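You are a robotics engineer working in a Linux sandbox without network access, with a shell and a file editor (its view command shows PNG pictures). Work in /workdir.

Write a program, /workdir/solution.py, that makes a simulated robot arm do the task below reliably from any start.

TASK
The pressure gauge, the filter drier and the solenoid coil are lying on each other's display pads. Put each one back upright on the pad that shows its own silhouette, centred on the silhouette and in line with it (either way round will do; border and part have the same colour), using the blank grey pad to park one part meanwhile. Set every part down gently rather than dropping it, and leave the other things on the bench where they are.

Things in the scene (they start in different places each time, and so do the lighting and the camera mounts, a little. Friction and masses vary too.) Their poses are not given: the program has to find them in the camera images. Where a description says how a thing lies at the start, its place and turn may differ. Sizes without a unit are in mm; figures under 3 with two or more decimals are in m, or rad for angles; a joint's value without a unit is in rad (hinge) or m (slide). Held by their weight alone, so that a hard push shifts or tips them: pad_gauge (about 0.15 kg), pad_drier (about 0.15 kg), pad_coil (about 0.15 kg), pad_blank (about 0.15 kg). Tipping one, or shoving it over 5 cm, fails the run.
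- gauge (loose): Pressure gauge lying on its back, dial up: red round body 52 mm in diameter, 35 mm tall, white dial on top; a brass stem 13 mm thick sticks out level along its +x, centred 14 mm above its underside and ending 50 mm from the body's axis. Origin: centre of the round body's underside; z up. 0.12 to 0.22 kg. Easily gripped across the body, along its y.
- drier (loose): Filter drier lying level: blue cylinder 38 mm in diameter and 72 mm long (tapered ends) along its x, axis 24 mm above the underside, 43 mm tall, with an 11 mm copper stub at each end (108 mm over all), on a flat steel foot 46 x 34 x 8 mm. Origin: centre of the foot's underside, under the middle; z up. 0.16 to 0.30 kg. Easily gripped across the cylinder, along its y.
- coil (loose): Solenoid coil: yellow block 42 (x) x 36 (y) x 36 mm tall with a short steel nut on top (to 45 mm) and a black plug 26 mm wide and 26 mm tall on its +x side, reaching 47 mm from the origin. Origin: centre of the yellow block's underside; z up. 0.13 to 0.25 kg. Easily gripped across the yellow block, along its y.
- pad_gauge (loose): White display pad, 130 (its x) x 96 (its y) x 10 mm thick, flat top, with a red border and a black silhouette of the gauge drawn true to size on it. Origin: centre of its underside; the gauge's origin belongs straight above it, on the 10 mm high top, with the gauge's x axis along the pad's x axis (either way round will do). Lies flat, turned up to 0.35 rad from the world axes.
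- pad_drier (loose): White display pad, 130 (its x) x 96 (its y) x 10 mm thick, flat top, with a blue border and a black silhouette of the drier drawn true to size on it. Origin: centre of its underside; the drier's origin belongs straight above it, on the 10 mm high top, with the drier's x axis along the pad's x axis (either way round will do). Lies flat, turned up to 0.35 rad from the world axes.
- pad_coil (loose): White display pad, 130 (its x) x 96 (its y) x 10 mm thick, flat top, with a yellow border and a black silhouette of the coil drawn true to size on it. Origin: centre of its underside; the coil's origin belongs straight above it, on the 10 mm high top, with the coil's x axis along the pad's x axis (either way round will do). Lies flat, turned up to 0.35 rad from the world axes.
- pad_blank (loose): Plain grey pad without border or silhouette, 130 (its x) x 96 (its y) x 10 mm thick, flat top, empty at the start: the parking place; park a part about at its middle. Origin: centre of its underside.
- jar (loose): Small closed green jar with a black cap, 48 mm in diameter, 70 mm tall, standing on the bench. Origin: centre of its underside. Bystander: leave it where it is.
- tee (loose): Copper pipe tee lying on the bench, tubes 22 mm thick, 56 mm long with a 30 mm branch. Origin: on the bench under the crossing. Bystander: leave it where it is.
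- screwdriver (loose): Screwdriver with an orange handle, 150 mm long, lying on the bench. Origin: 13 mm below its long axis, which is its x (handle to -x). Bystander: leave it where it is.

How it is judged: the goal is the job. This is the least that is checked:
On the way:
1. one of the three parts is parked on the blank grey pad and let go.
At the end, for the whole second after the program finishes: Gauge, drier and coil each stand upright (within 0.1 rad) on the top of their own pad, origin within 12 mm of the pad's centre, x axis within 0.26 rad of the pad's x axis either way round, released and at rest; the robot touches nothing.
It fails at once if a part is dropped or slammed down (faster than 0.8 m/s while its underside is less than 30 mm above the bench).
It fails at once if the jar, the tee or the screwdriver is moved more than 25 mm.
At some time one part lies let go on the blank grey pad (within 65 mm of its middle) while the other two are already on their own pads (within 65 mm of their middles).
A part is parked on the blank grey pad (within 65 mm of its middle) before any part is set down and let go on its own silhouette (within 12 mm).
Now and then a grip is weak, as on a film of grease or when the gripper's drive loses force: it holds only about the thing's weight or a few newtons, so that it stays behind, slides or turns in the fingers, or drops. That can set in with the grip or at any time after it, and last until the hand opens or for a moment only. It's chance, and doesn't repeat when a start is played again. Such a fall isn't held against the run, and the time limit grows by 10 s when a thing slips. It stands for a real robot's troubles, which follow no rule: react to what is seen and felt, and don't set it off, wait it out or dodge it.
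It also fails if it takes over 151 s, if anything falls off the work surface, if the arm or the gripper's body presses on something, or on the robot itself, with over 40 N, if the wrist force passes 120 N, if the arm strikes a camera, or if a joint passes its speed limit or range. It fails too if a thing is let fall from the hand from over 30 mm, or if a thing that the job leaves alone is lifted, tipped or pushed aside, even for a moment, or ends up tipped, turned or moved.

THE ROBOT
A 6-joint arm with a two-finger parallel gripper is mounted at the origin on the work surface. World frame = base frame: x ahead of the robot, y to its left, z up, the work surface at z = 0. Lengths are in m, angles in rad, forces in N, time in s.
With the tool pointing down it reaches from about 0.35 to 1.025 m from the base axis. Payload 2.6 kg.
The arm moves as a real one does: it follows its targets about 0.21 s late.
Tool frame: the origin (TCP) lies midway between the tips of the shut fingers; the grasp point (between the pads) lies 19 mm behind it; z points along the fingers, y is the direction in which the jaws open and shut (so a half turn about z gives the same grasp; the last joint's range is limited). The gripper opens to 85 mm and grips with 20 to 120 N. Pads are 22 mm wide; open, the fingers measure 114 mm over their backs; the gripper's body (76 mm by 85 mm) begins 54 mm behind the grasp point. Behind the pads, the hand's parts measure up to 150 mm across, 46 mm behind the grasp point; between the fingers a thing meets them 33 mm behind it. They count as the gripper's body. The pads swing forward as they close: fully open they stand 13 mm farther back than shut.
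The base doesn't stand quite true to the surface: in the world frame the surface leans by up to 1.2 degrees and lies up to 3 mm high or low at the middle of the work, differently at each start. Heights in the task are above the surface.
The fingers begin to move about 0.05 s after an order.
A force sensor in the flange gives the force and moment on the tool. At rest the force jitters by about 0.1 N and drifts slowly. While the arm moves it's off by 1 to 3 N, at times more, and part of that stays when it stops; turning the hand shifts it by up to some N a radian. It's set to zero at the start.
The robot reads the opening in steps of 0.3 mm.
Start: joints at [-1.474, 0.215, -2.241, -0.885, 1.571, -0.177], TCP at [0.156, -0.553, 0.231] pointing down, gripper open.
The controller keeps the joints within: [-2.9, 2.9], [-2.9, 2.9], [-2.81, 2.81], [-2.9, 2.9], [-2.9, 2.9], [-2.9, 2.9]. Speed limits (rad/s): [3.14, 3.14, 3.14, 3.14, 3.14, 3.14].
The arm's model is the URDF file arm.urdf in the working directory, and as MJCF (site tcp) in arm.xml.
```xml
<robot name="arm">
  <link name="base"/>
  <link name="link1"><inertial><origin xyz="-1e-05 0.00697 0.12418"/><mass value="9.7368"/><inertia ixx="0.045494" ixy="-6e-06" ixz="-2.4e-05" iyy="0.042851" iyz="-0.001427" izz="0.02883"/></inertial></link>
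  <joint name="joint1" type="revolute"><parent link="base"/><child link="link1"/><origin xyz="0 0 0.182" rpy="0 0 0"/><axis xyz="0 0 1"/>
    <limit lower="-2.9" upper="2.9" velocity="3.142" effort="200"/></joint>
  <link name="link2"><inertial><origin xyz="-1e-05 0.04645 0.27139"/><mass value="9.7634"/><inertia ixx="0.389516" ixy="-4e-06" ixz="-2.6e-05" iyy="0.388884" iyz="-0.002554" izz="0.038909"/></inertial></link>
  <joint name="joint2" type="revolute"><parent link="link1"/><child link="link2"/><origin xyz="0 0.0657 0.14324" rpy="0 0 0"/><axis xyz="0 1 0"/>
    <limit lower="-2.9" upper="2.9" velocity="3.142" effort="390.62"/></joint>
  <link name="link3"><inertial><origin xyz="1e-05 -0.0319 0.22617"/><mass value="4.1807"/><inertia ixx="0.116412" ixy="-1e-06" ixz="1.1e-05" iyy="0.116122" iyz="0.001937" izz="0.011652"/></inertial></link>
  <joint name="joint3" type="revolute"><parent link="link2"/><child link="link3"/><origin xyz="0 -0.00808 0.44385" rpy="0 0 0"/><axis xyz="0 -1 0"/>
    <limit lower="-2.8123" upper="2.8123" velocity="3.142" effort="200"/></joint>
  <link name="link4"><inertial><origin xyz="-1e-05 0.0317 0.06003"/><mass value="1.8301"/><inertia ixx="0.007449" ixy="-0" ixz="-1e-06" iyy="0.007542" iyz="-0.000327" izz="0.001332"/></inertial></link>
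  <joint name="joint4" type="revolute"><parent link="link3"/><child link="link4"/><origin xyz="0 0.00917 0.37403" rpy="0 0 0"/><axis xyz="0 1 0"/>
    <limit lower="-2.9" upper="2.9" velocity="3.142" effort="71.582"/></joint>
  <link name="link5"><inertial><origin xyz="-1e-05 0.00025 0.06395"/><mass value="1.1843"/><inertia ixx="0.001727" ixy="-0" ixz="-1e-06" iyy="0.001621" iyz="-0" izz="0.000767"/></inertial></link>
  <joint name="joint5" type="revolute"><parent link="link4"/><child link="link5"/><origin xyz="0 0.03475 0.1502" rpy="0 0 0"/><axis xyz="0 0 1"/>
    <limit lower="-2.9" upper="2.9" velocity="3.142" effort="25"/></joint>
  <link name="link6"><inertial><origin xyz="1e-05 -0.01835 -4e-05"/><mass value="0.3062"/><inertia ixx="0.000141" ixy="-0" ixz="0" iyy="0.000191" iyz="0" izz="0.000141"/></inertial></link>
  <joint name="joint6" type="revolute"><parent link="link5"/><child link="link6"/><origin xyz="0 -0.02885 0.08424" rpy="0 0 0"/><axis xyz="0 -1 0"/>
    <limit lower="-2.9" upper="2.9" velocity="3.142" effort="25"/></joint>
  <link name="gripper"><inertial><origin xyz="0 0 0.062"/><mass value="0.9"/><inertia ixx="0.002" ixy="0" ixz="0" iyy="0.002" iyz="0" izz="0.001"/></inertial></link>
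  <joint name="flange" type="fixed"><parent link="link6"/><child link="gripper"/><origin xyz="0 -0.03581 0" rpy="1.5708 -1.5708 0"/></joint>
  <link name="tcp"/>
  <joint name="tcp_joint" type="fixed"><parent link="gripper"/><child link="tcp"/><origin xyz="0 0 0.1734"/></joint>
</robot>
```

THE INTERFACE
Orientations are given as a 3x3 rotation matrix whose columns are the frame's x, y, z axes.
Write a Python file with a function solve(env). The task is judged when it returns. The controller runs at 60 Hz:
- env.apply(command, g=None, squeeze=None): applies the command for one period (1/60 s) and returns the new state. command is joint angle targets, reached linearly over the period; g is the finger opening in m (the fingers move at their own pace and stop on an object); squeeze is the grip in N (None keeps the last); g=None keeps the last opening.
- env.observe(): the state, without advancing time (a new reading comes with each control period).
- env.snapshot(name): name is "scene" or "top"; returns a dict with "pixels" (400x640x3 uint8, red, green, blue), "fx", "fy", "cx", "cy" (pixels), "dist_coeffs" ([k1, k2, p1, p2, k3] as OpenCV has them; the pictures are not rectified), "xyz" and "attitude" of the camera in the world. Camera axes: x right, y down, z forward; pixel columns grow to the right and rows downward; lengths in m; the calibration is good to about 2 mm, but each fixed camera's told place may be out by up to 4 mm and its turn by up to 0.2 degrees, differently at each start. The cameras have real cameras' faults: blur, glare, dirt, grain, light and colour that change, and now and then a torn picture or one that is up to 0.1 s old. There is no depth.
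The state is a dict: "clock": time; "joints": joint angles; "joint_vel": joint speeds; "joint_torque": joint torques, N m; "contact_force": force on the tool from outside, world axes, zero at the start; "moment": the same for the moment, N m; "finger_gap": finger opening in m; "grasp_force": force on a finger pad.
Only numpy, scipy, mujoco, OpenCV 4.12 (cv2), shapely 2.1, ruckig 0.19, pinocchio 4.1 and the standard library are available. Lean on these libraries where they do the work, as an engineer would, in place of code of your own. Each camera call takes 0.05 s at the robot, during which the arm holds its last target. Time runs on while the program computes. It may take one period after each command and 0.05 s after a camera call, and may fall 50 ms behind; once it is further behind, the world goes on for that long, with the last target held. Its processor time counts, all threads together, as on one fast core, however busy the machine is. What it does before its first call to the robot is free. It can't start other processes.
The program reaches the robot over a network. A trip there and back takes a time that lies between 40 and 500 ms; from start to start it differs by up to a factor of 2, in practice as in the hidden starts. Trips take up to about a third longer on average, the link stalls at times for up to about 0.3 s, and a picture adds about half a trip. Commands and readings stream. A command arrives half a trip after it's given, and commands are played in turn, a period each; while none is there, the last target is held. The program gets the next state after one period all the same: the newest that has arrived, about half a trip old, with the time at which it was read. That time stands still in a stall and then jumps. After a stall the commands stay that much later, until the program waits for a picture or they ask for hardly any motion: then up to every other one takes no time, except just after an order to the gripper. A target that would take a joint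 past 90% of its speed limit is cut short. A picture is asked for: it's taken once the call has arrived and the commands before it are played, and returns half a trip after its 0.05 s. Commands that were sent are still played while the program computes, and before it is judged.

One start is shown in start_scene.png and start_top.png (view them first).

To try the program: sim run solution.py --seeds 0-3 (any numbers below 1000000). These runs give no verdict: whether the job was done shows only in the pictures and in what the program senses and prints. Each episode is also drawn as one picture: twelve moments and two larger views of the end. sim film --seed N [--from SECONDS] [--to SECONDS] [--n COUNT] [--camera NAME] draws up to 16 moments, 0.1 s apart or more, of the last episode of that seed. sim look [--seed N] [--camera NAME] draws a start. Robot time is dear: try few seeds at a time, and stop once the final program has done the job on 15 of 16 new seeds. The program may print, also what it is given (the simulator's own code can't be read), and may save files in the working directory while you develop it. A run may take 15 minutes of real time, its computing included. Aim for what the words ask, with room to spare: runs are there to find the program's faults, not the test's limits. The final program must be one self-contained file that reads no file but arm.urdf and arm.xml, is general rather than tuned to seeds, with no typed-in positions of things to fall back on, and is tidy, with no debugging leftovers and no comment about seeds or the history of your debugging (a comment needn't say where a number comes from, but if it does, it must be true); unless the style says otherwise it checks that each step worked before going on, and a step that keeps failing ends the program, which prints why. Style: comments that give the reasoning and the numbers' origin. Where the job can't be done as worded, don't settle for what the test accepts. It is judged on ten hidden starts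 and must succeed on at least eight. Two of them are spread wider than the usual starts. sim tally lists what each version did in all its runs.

View /workdir/start_scene.png

View /workdir/start_top.png

```bash
cd /workdir; ls -la; cat arm.xml; sim --help; nproc; python -V
```

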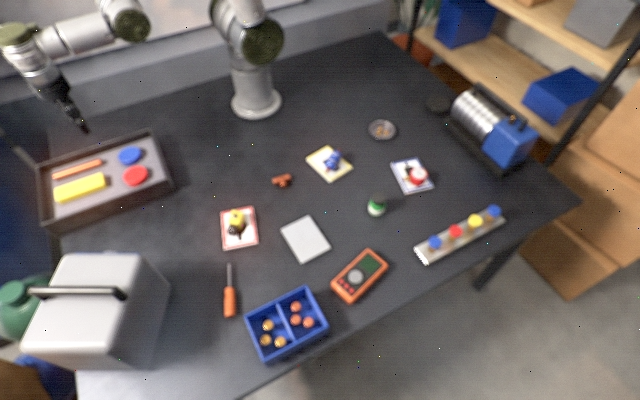

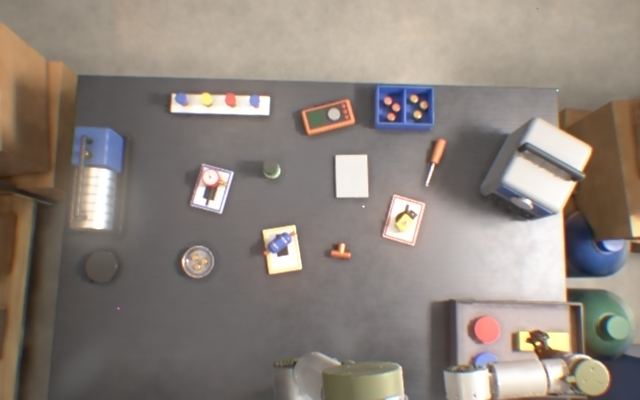

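```text
total 680
drwxr-xr-x  3 agent agent   4096 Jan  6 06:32 .
drwxr-xr-x 23 root  root    4096 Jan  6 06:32 ..
-rw-r--r--  1 agent agent   3045 Jan  1  1970 arm.urdf
-rw-r--r--  1 agent agent   2092 Jan  1  1970 arm.xml
drwxr-xr-x  2 agent agent   4096 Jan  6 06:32 pics
-rw-r--r--  1 agent agent 416053 Jan  1  1970 start_scene.png
-rw-r--r--  1 agent agent 258004 Jan  1  1970 start_top.png
<mujoco model="arm">
  <compiler angle="radian" eulerseq="XYZ"/>
  <worldbody>
    <body name="link1" pos="0 0 0.182" euler="0 0 0">
      <joint name="joint1" axis="0 0 1" range="-2.9 2.9" armature="3.66"/>
      <inertial pos="-1e-05 0.00697 0.12418" mass="9.7368" fullinertia="0.045494 0.042851 0.02883 -6e-06 -2.4e-05 -0.001427"/>
      <body name="link2" pos="0 0.0657 0.14324" euler="0 0 0">
        <joint name="joint2" axis="0 1 0" range="-2.9 2.9" armature="9.1"/>
        <inertial pos="-1e-05 0.04645 0.27139" mass="9.7634" fullinertia="0.389516 0.388884 0.038909 -4e-06 -2.6e-05 -0.002554"/>
        <body name="link3" pos="0 -0.00808 0.44385" euler="0 0 0">
          <joint name="joint3" axis="0 -1 0" range="-2.8123 2.8123" armature="3.07"/>
          <inertial pos="1e-05 -0.0319 0.22617" mass="4.1807" fullinertia="0.116412 0.116122 0.011652 -1e-06 1.1e-05 0.001937"/>
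          <body name="link4" pos="0 0.00917 0.37403" euler="0 0 0">
            <joint name="joint4" axis="0 1 0" range="-2.9 2.9" armature="0.421"/>
            <inertial pos="-1e-05 0.0317 0.06003" mass="1.8301" fullinertia="0.007449 0.007542 0.001332 -0 -1e-06 -0.000327"/>
            <body name="link5" pos="0 0.03475 0.1502" euler="0 0 0">
              <joint name="joint5" axis="0 0 1" range="-2.9 2.9" armature="0.151"/>
              <inertial pos="-1e-05 0.00025 0.06395" mass="1.1843" fullinertia="0.001727 0.001621 0.000767 -0 -1e-06 -0"/>
              <body name="link6" pos="0 -0.02885 0.08424" euler="0 0 0">
                <joint name="joint6" axis="0 -1 0" range="-2.9 2.9" armature="0.138"/>
                <inertial pos="1e-05 -0.01835 -4e-05" mass="0.3062" fullinertia="0.000141 0.000191 0.000141 -0 0 0"/>
                <body name="gripper" pos="0 -0.03581 0" euler="1.5708 -1.5708 0">
                  <inertial pos="0 0 0.062" mass="0.9" diaginertia="0.002 0.002 0.001"/>
                  <site name="tcp" pos="0 0 0.1734"/>
                </body>
              </body>
            </body>
          </body>
        </body>
      </body>
    </body>
  </worldbody>
</mujoco>usage: sim [-h] {run,look,film,tally} ...

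positional arguments:
  {run,look,film,tally}

options:
  -h, --help            show this help message and exit
4
Python 3.13.15
```

```bash
cd /workdir; sim run --help; sim look --help; sim film --help; ls pics
mkdir -p dev data
cat > dev/collect.py <<'E'
import numpy as np, pickle, time, os
def solve(env):
    s=env.observe(); print(s)
    out=[]
    for i in range(4):
        for n in ("top","scene"):
            t=env.observe()['clock']
            p=env.snapshot(n); p['name']=n; out.append(p)
            if i==0: print({k:v for k,v in p.items() if k!='pixels'})
    print(env.observe()['clock'])
    k=int(time.time()*1000)
    pickle.dump(out,open(f'/workdir/data/c_{k}.pkl','wb'))
    print(k)
E
time sim run dev/collect.py --seeds 0-3; ls data pics
```

```text
usage: sim run [-h] [--seeds SEEDS] [--film] program

positional arguments:
  program

options:
  -h, --help     show this help message and exit
  --seeds SEEDS
  --film
usage: sim look [-h] [--seed SEED] [--camera CAMERA]

options:
  -h, --help       show this help message and exit
  --seed SEED
  --camera CAMERA
usage: sim film [-h] [--seed SEED] [--from START] [--to STOP] [--n N]
                [--camera CAMERA]

options:
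  -h, --help       show this help message and exit
  --seed SEED
  --from START
  --to STOP
  --n N
  --camera CAMERA
seed 0: ran (2.8 s)
  peaks (forces smoothed over 0.04 s; joint_speed as a share of its limit): {'wrist_N': 1.18, 'joint_speed': 0.0}
  printed:
    {'clock': 0.0, 'joints': array([-1.47332718,  0.22061638, -2.2463814 , -0.88090263,  1.57084784,
           -0.17753026]), 'joint_vel': array([-0.00019729,  0.00772426, -0.00984338,  0.00716174, -0.00128384,
           -0.00010715]), 'joint_torque': array([-1.85843552e-01, -3.43470058e+01,  2.18592608e+01, -6.49075522e+00,
           -2.13692266e-03,  5.10738638e-03]), 'contact_force': array([0., 0., 0.]), 'moment': array([-8.95985228e-05, -1.26067984e-03,  7.62598346e-04]), 'grasp_force': 0.0, 'finger_gap': 0.08533}
    {'fx': 539.6, 'fy': 539.6, 'cx': 319.5, 'cy': 199.5, 'dist_coeffs': array([0., 0., 0., 0., 0.]), 'xyz': array([ 0.33484419, -0.01706529,  1.58837341]), 'attitude': array([[-0.0059019 , -0.98914087,  0.14685202],
           [-0.99993158,  0.00732089,  0.00912411],
           [-0.01010012, -0.14678812, -0.98911639]]), 'name': 'top'}
    {'fx': 359.50000000000006, 'fy': 359.11111111111114, 'cx': 327.5388888888889, 'cy': 200.0, 'dist_coeffs': array([-5.457e-02,  6.415e-02,  2.800e-04, -1.000e-05, -2.073e-02]), 'xyz': array([ 1.11548288, -0.28962547,  0.92803436]), 'attitude': array([[ 0.45718882,  0.72628451, -0.51331198],
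           [ 0.88928702, -0.36545109,  0.27498018],
           [ 0.01212342, -0.58219954, -0.81295554]]), 'name': 'scene'}
    1.4583
    1799217213654
seed 1: ran (2.52 s, 0.07 s of it while the program computed)
  peaks (forces smoothed over 0.04 s; joint_speed as a share of its limit): {'wrist_N': 1.19, 'joint_speed': 0.01}
  printed:
    {'clock': 0.0, 'joints': array([-1.47352697,  0.22070725, -2.24633819, -0.88092047,  1.57080518,
           -0.17749342]), 'joint_vel': array([-0.00129452,  0.00860688, -0.0097447 ,  0.00860262,  0.0011073 ,
            0.00113592]), 'joint_torque': array([ 4.96818117e-01, -3.48249971e+01,  2.16426680e+01, -6.47668658e+00,
            2.60110263e-02,  1.20422942e-02]), 'contact_force': array([0., 0., 0.]), 'moment': array([0.014612  , 0.00974077, 0.00550596]), 'grasp_force': 0.0, 'finger_gap': 0.08533}
    {'fx': 539.6, 'fy': 539.6, 'cx': 319.5, 'cy': 199.5, 'dist_coeffs': array([0., 0., 0., 0., 0.]), 'xyz': array([0.34506249, 0.01188207, 1.61272101]), 'attitude': array([[-0.02040288, -0.99052466,  0.13581098],
           [-0.99979127,  0.02035873, -0.00171409],
           [-0.00106709, -0.1358176 , -0.99073328]]), 'name': 'top'}
    {'fx': 359.50000000000006, 'fy': 359.11111111111114, 'cx': 327.5388888888889, 'cy': 200.0, 'dist_coeffs': array([-5.457e-02,  6.415e-02,  2.800e-04, -1.000e-05, -2.073e-02]), 'xyz': array([ 1.13221167, -0.3025565 ,  0.88472878]), 'attitude': array([[ 0.48984299,  0.68706415, -0.53665323],
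           [ 0.87179685, -0.38949927,  0.29708681],
           [-0.00490835, -0.61337849, -0.78977385]]), 'name': 'scene'}
    1.1833
    1799217215285
seed 2: ran (2.58 s)
  peaks (forces smoothed over 0.04 s; joint_speed as a share of its limit): {'wrist_N': 0.36, 'joint_speed': 0.0}
  printed:
    {'clock': 0.0, 'joints': array([-1.47334248,  0.22093178, -2.24118847, -0.88062114,  1.57082504,
           -0.17748176]), 'joint_vel': array([-0.00077541,  0.00237459, -0.00418496,  0.00457734,  0.00080805,
           -0.00114692]), 'joint_torque': array([-3.71799702e-01, -3.44099360e+01,  3.20436922e+01, -6.57524694e+00,
           -5.73413842e-03, -9.38793333e-03]), 'contact_force': array([0., 0., 0.]), 'moment': array([-0.00022431,  0.0021228 ,  0.00160079]), 'grasp_force': 0.0, 'finger_gap': 0.08533}
    {'fx': 539.6, 'fy': 539.6, 'cx': 319.5, 'cy': 199.5, 'dist_coeffs': array([0., 0., 0., 0., 0.]), 'xyz': array([0.32220977, 0.00516215, 1.61244343]), 'attitude': array([[ 0.01233196, -0.9881584 ,  0.15294086],
           [-0.99989846, -0.01327892, -0.00517175],
           [ 0.0071414 , -0.15286156, -0.98822181]]), 'name': 'top'}
    {'fx': 359.50000000000006, 'fy': 359.11111111111114, 'cx': 327.5388888888889, 'cy': 200.0, 'dist_coeffs': array([-5.457e-02,  6.415e-02,  2.800e-04, -1.000e-05, -2.073e-02]), 'xyz': array([ 1.13128161, -0.28603169,  0.91306632]), 'attitude': array([[ 0.44960619,  0.72591234, -0.52048587],
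           [ 0.89322597, -0.36622507,  0.26081904],
           [-0.00128321, -0.58217735, -0.81306081]]), 'name': 'scene'}
    1.2417
    1799217213645
seed 3: ran (2.63 s)
  peaks (forces smoothed over 0.04 s; joint_speed as a share of its limit): {'wrist_N': 0.08, 'joint_speed': 0.0}
  printed:
    {'clock': 0.0, 'joints': array([-1.47326133,  0.21503196, -2.24671901, -0.88060125,  1.57089737,
           -0.17750038]), 'joint_vel': array([-0.00046772,  0.0007103 , -0.00091221,  0.00173048, -0.00021018,
           -0.00087634]), 'joint_torque': array([-1.16089968e+00, -5.67272484e+01,  2.18306664e+01, -6.49687501e+00,
           -2.44649373e-02, -1.88104663e-03]), 'contact_force': array([0., 0., 0.]), 'moment': array([-0.01150321,  0.00180172,  0.00876919]), 'grasp_force': 0.0, 'finger_gap': 0.08533}
    {'fx': 539.6, 'fy': 539.6, 'cx': 319.5, 'cy': 199.5, 'dist_coeffs': array([0., 0., 0., 0., 0.]), 'xyz': array([0.31024517, 0.00215571, 1.60589202]), 'attitude': array([[ 0.02331303, -0.98874455,  0.14778603],
           [-0.99967849, -0.02158136,  0.01331035],
           [-0.00997112, -0.14804882, -0.98892979]]), 'name': 'top'}
    {'fx': 359.50000000000006, 'fy': 359.11111111111114, 'cx': 327.5388888888889, 'cy': 200.0, 'dist_coeffs': array([-5.457e-02,  6.415e-02,  2.800e-04, -1.000e-05, -2.073e-02]), 'xyz': array([ 1.11538937, -0.2959254 ,  0.92486055]), 'attitude': array([[ 0.45824066,  0.73278941, -0.50302603],
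           [ 0.88877149, -0.37137923,  0.26863116],
           [ 0.01003665, -0.57017292, -0.82146339]]), 'name': 'scene'}
    1.275
    1799217214099
4 run
data:
c_1799217213645.pkl
c_1799217213654.pkl
c_1799217214099.pkl
c_1799217215285.pkl

pics:

real	0m20.556s
user	0m0.033s
sys	0m0.004s
```

```bash
cd /workdir; mv data/c_1799217213654.pkl data/s0.pkl; mv data/c_1799217215285.pkl data/s1.pkl; mv data/c_1799217213645.pkl data/s2.pkl; mv data/c_1799217214099.pkl data/s3.pkl
cat > dev/rect.py <<'E'
import numpy as np, cv2, pickle, sys
def proj(c,P):
    Q=(P-c['xyz'])@c['attitude']; x=Q[...,0]/Q[...,2]; y=Q[...,1]/Q[...,2]
    k1,k2,p1,p2,k3=c['dist_coeffs']; r=x*x+y*y; d=1+r*(k1+r*(k2+r*k3))
    return np.stack([c['fx']*(x*d+2*p1*x*y+p2*(r+2*x*x))+c['cx'],c['fy']*(y*d+p1*(r+2*y*y)+2*p2*x*y)+c['cy']],-1)
def rect(c,z=0.01,res=0.001,xr=(0.85,0.30),yr=(0.48,-0.48)):
    X,Y=np.meshgrid(np.arange(xr[0],xr[1],-res),np.arange(yr[0],yr[1],-res),indexing='ij')
    uv=proj(c,np.stack([X,Y,X*0+z],-1)).astype('f4')
    return cv2.remap(c['pixels'],uv[...,0],uv[...,1],cv2.INTER_CUBIC)
if __name__=='__main__':
    rows=[]
    for f in sys.argv[1:]:
        o=pickle.load(open(f,'rb'))
        rows.append(np.hstack([rect(o[0]),rect(o[1])]))
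    cv2.imwrite('pics/r.png',np.vstack(rows)[...,::-1])
E
python dev/rect.py data/s0.pkl data/s1.pkl; cp pics/r.png pics/r0.png;python dev/rect.py data/s2.pkl data/s3.pkl; sim look --seed 5; sim look --seed 6 --camera top; ls pics
```

View /workdir/pics/r0.png

View /workdir/pics/r.png

```text
picture: /workdir/pics/look_1.png
picture: /workdir/pics/look_2.png
look_1.png
look_2.png
r.png
r0.png
```

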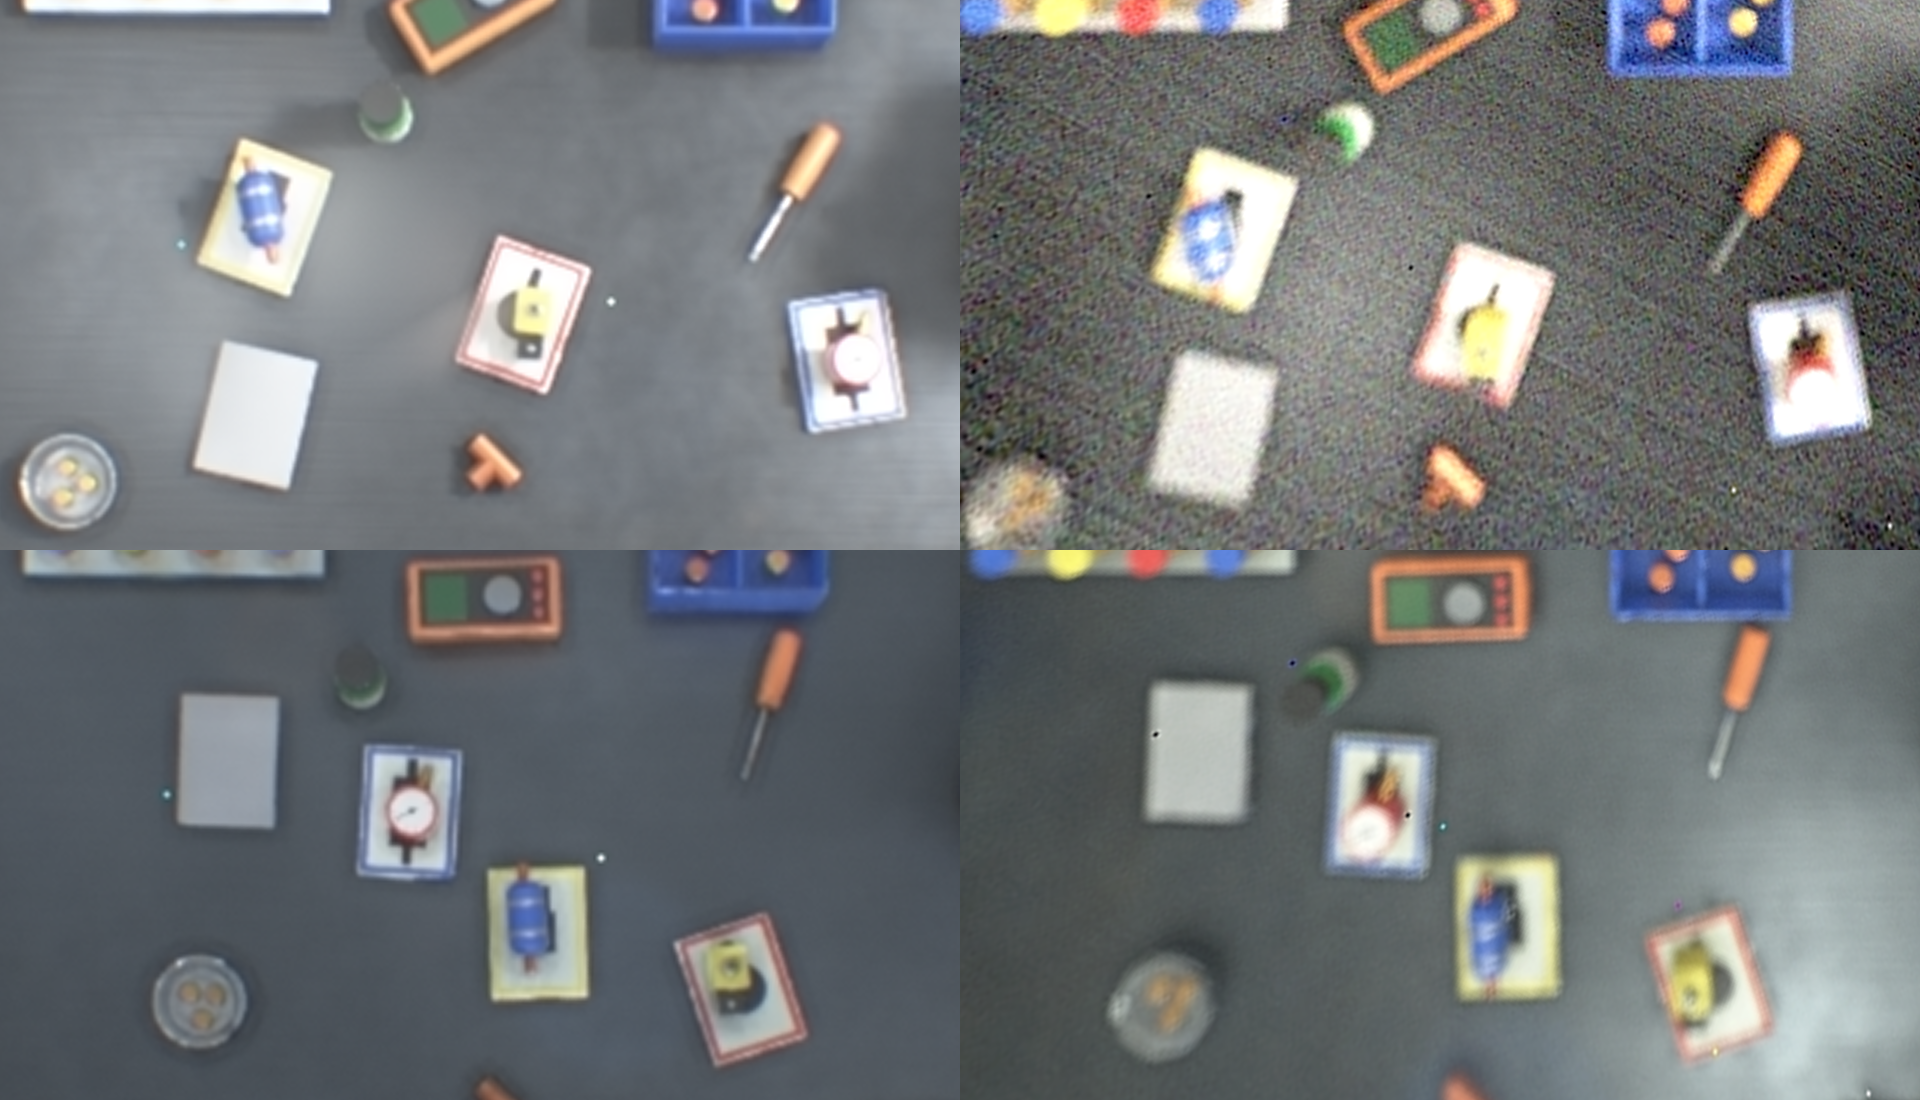

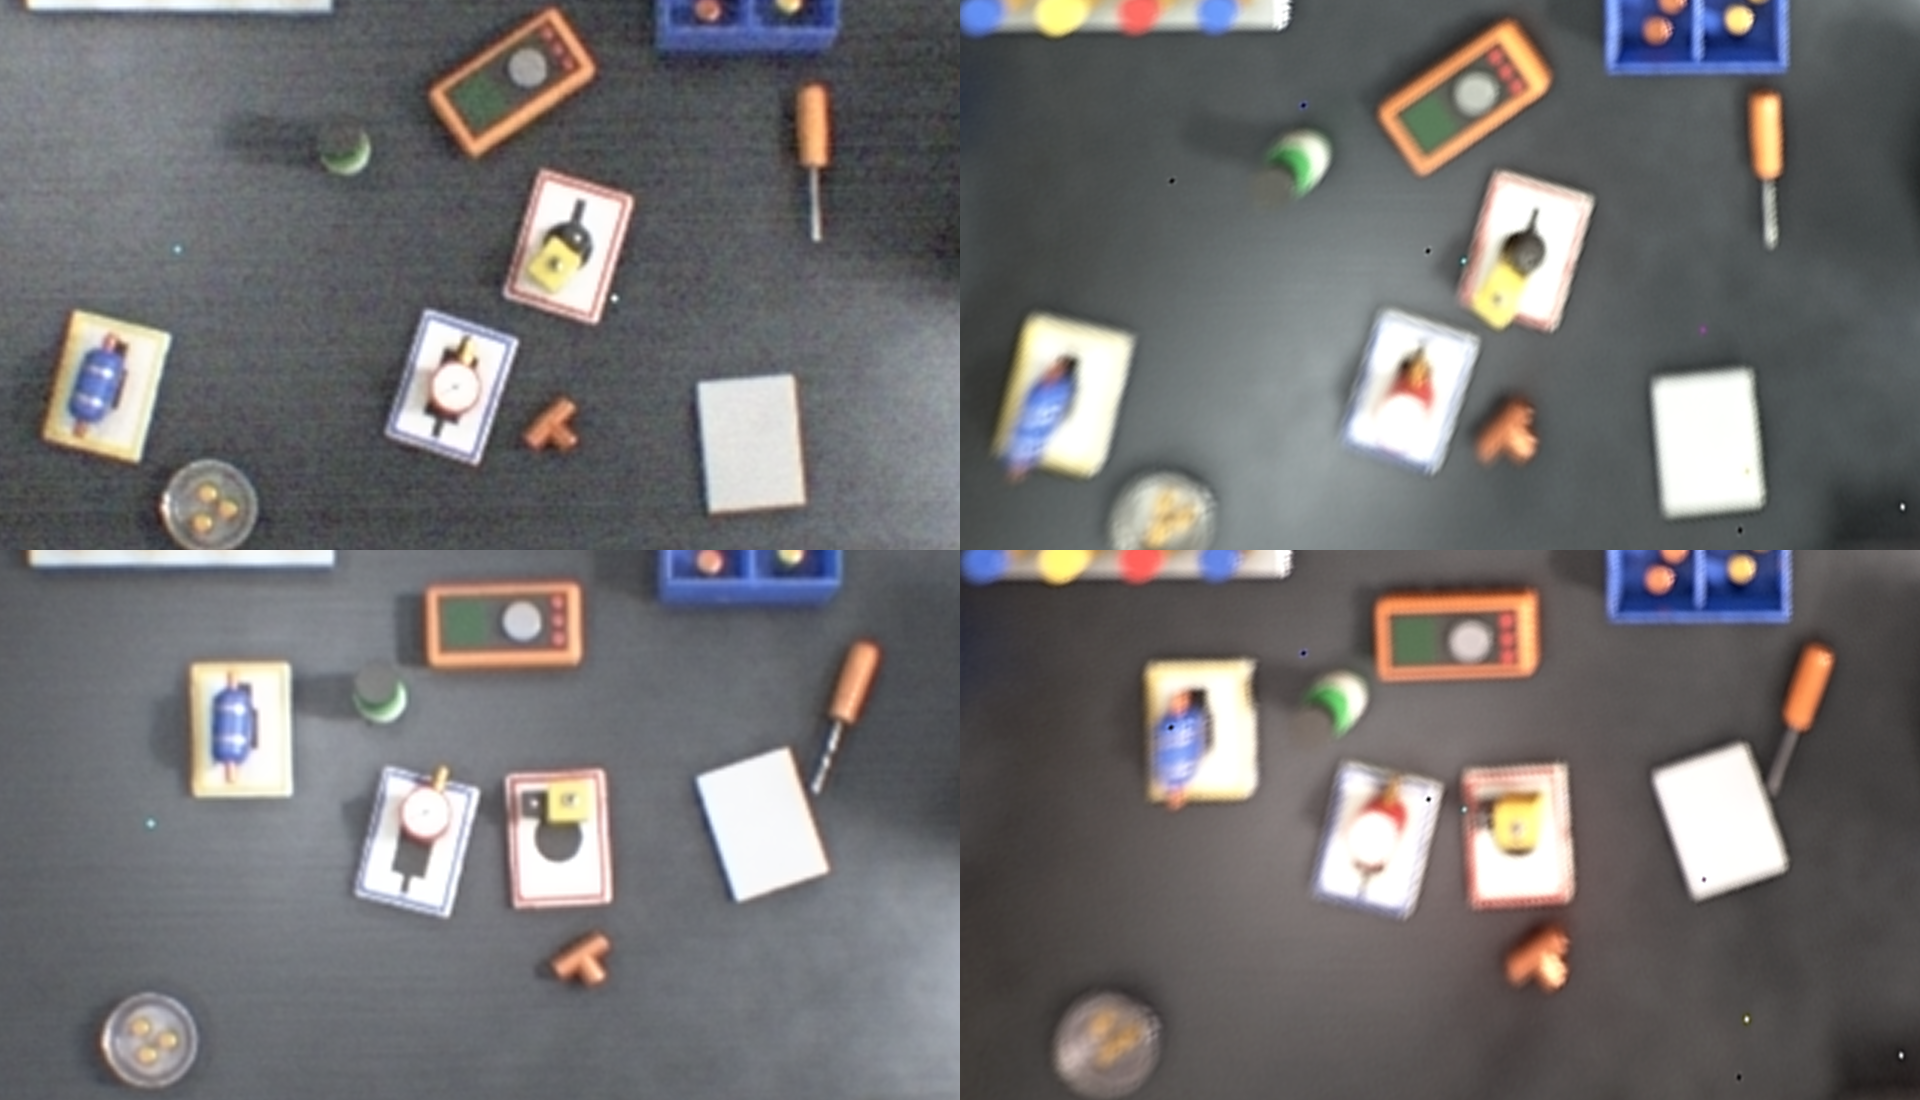

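View /workdir/pics/look_1.png

View /workdir/pics/look_2.png

```bash
cd /workdir; cat > dev/collect.py <<'E'
import numpy as np, pickle, time, os
def solve(env):
    out=[]
    for i in range(3):
        for n in ("top","scene"):
            p=env.snapshot(n); p['name']=n; out.append(p)
    k=int(time.time()*1e6)
    pickle.dump(out,open(f'/workdir/data/c_{k}.pkl','wb'))
    print('KEY',k)
E
sim run dev/collect.py --seeds 4-23 > log.txt; awk '/^seed/{s=$2; sub(":","",s)} /KEY/{system("mv data/c_"$2".pkl data/s"s".pkl")}' log.txt; tail -3 log.txt; ls data
python - <<'E'
import sys; sys.path.insert(0,'dev')
from rect import *
ims=[rect(pickle.load(open(f'data/s{i}.pkl','rb'))[0],res=0.002,xr=(0.9,0.25),yr=(0.5,-0.5)) for i in range(4,24)]
cv2.imwrite('pics/r.png',np.vstack([np.hstack(ims[i:i+4]) for i in range(0,20,4)])[...,::-1])
E
```

View /workdir/pics/r.png

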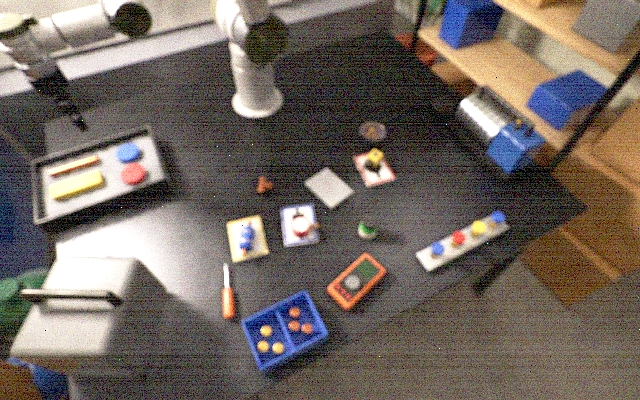

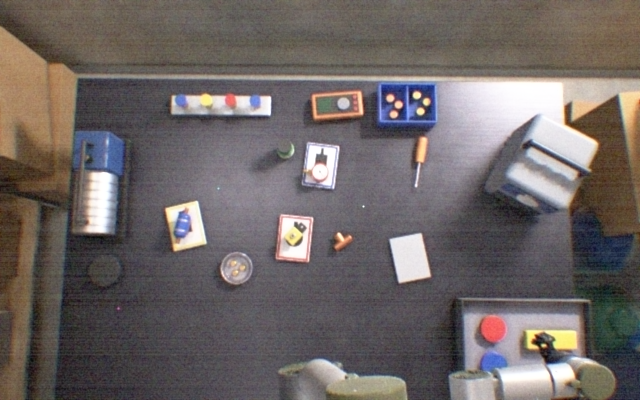

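```text
  printed:
    KEY 1799217302115492
20 run
s0.pkl
s1.pkl
s10.pkl
s11.pkl
s12.pkl
s13.pkl
s14.pkl
s15.pkl
s16.pkl
s17.pkl
s18.pkl
s19.pkl
s2.pkl
s20.pkl
s21.pkl
s22.pkl
s23.pkl
s3.pkl
s4.pkl
s5.pkl
s6.pkl
s7.pkl
s8.pkl
s9.pkl
```

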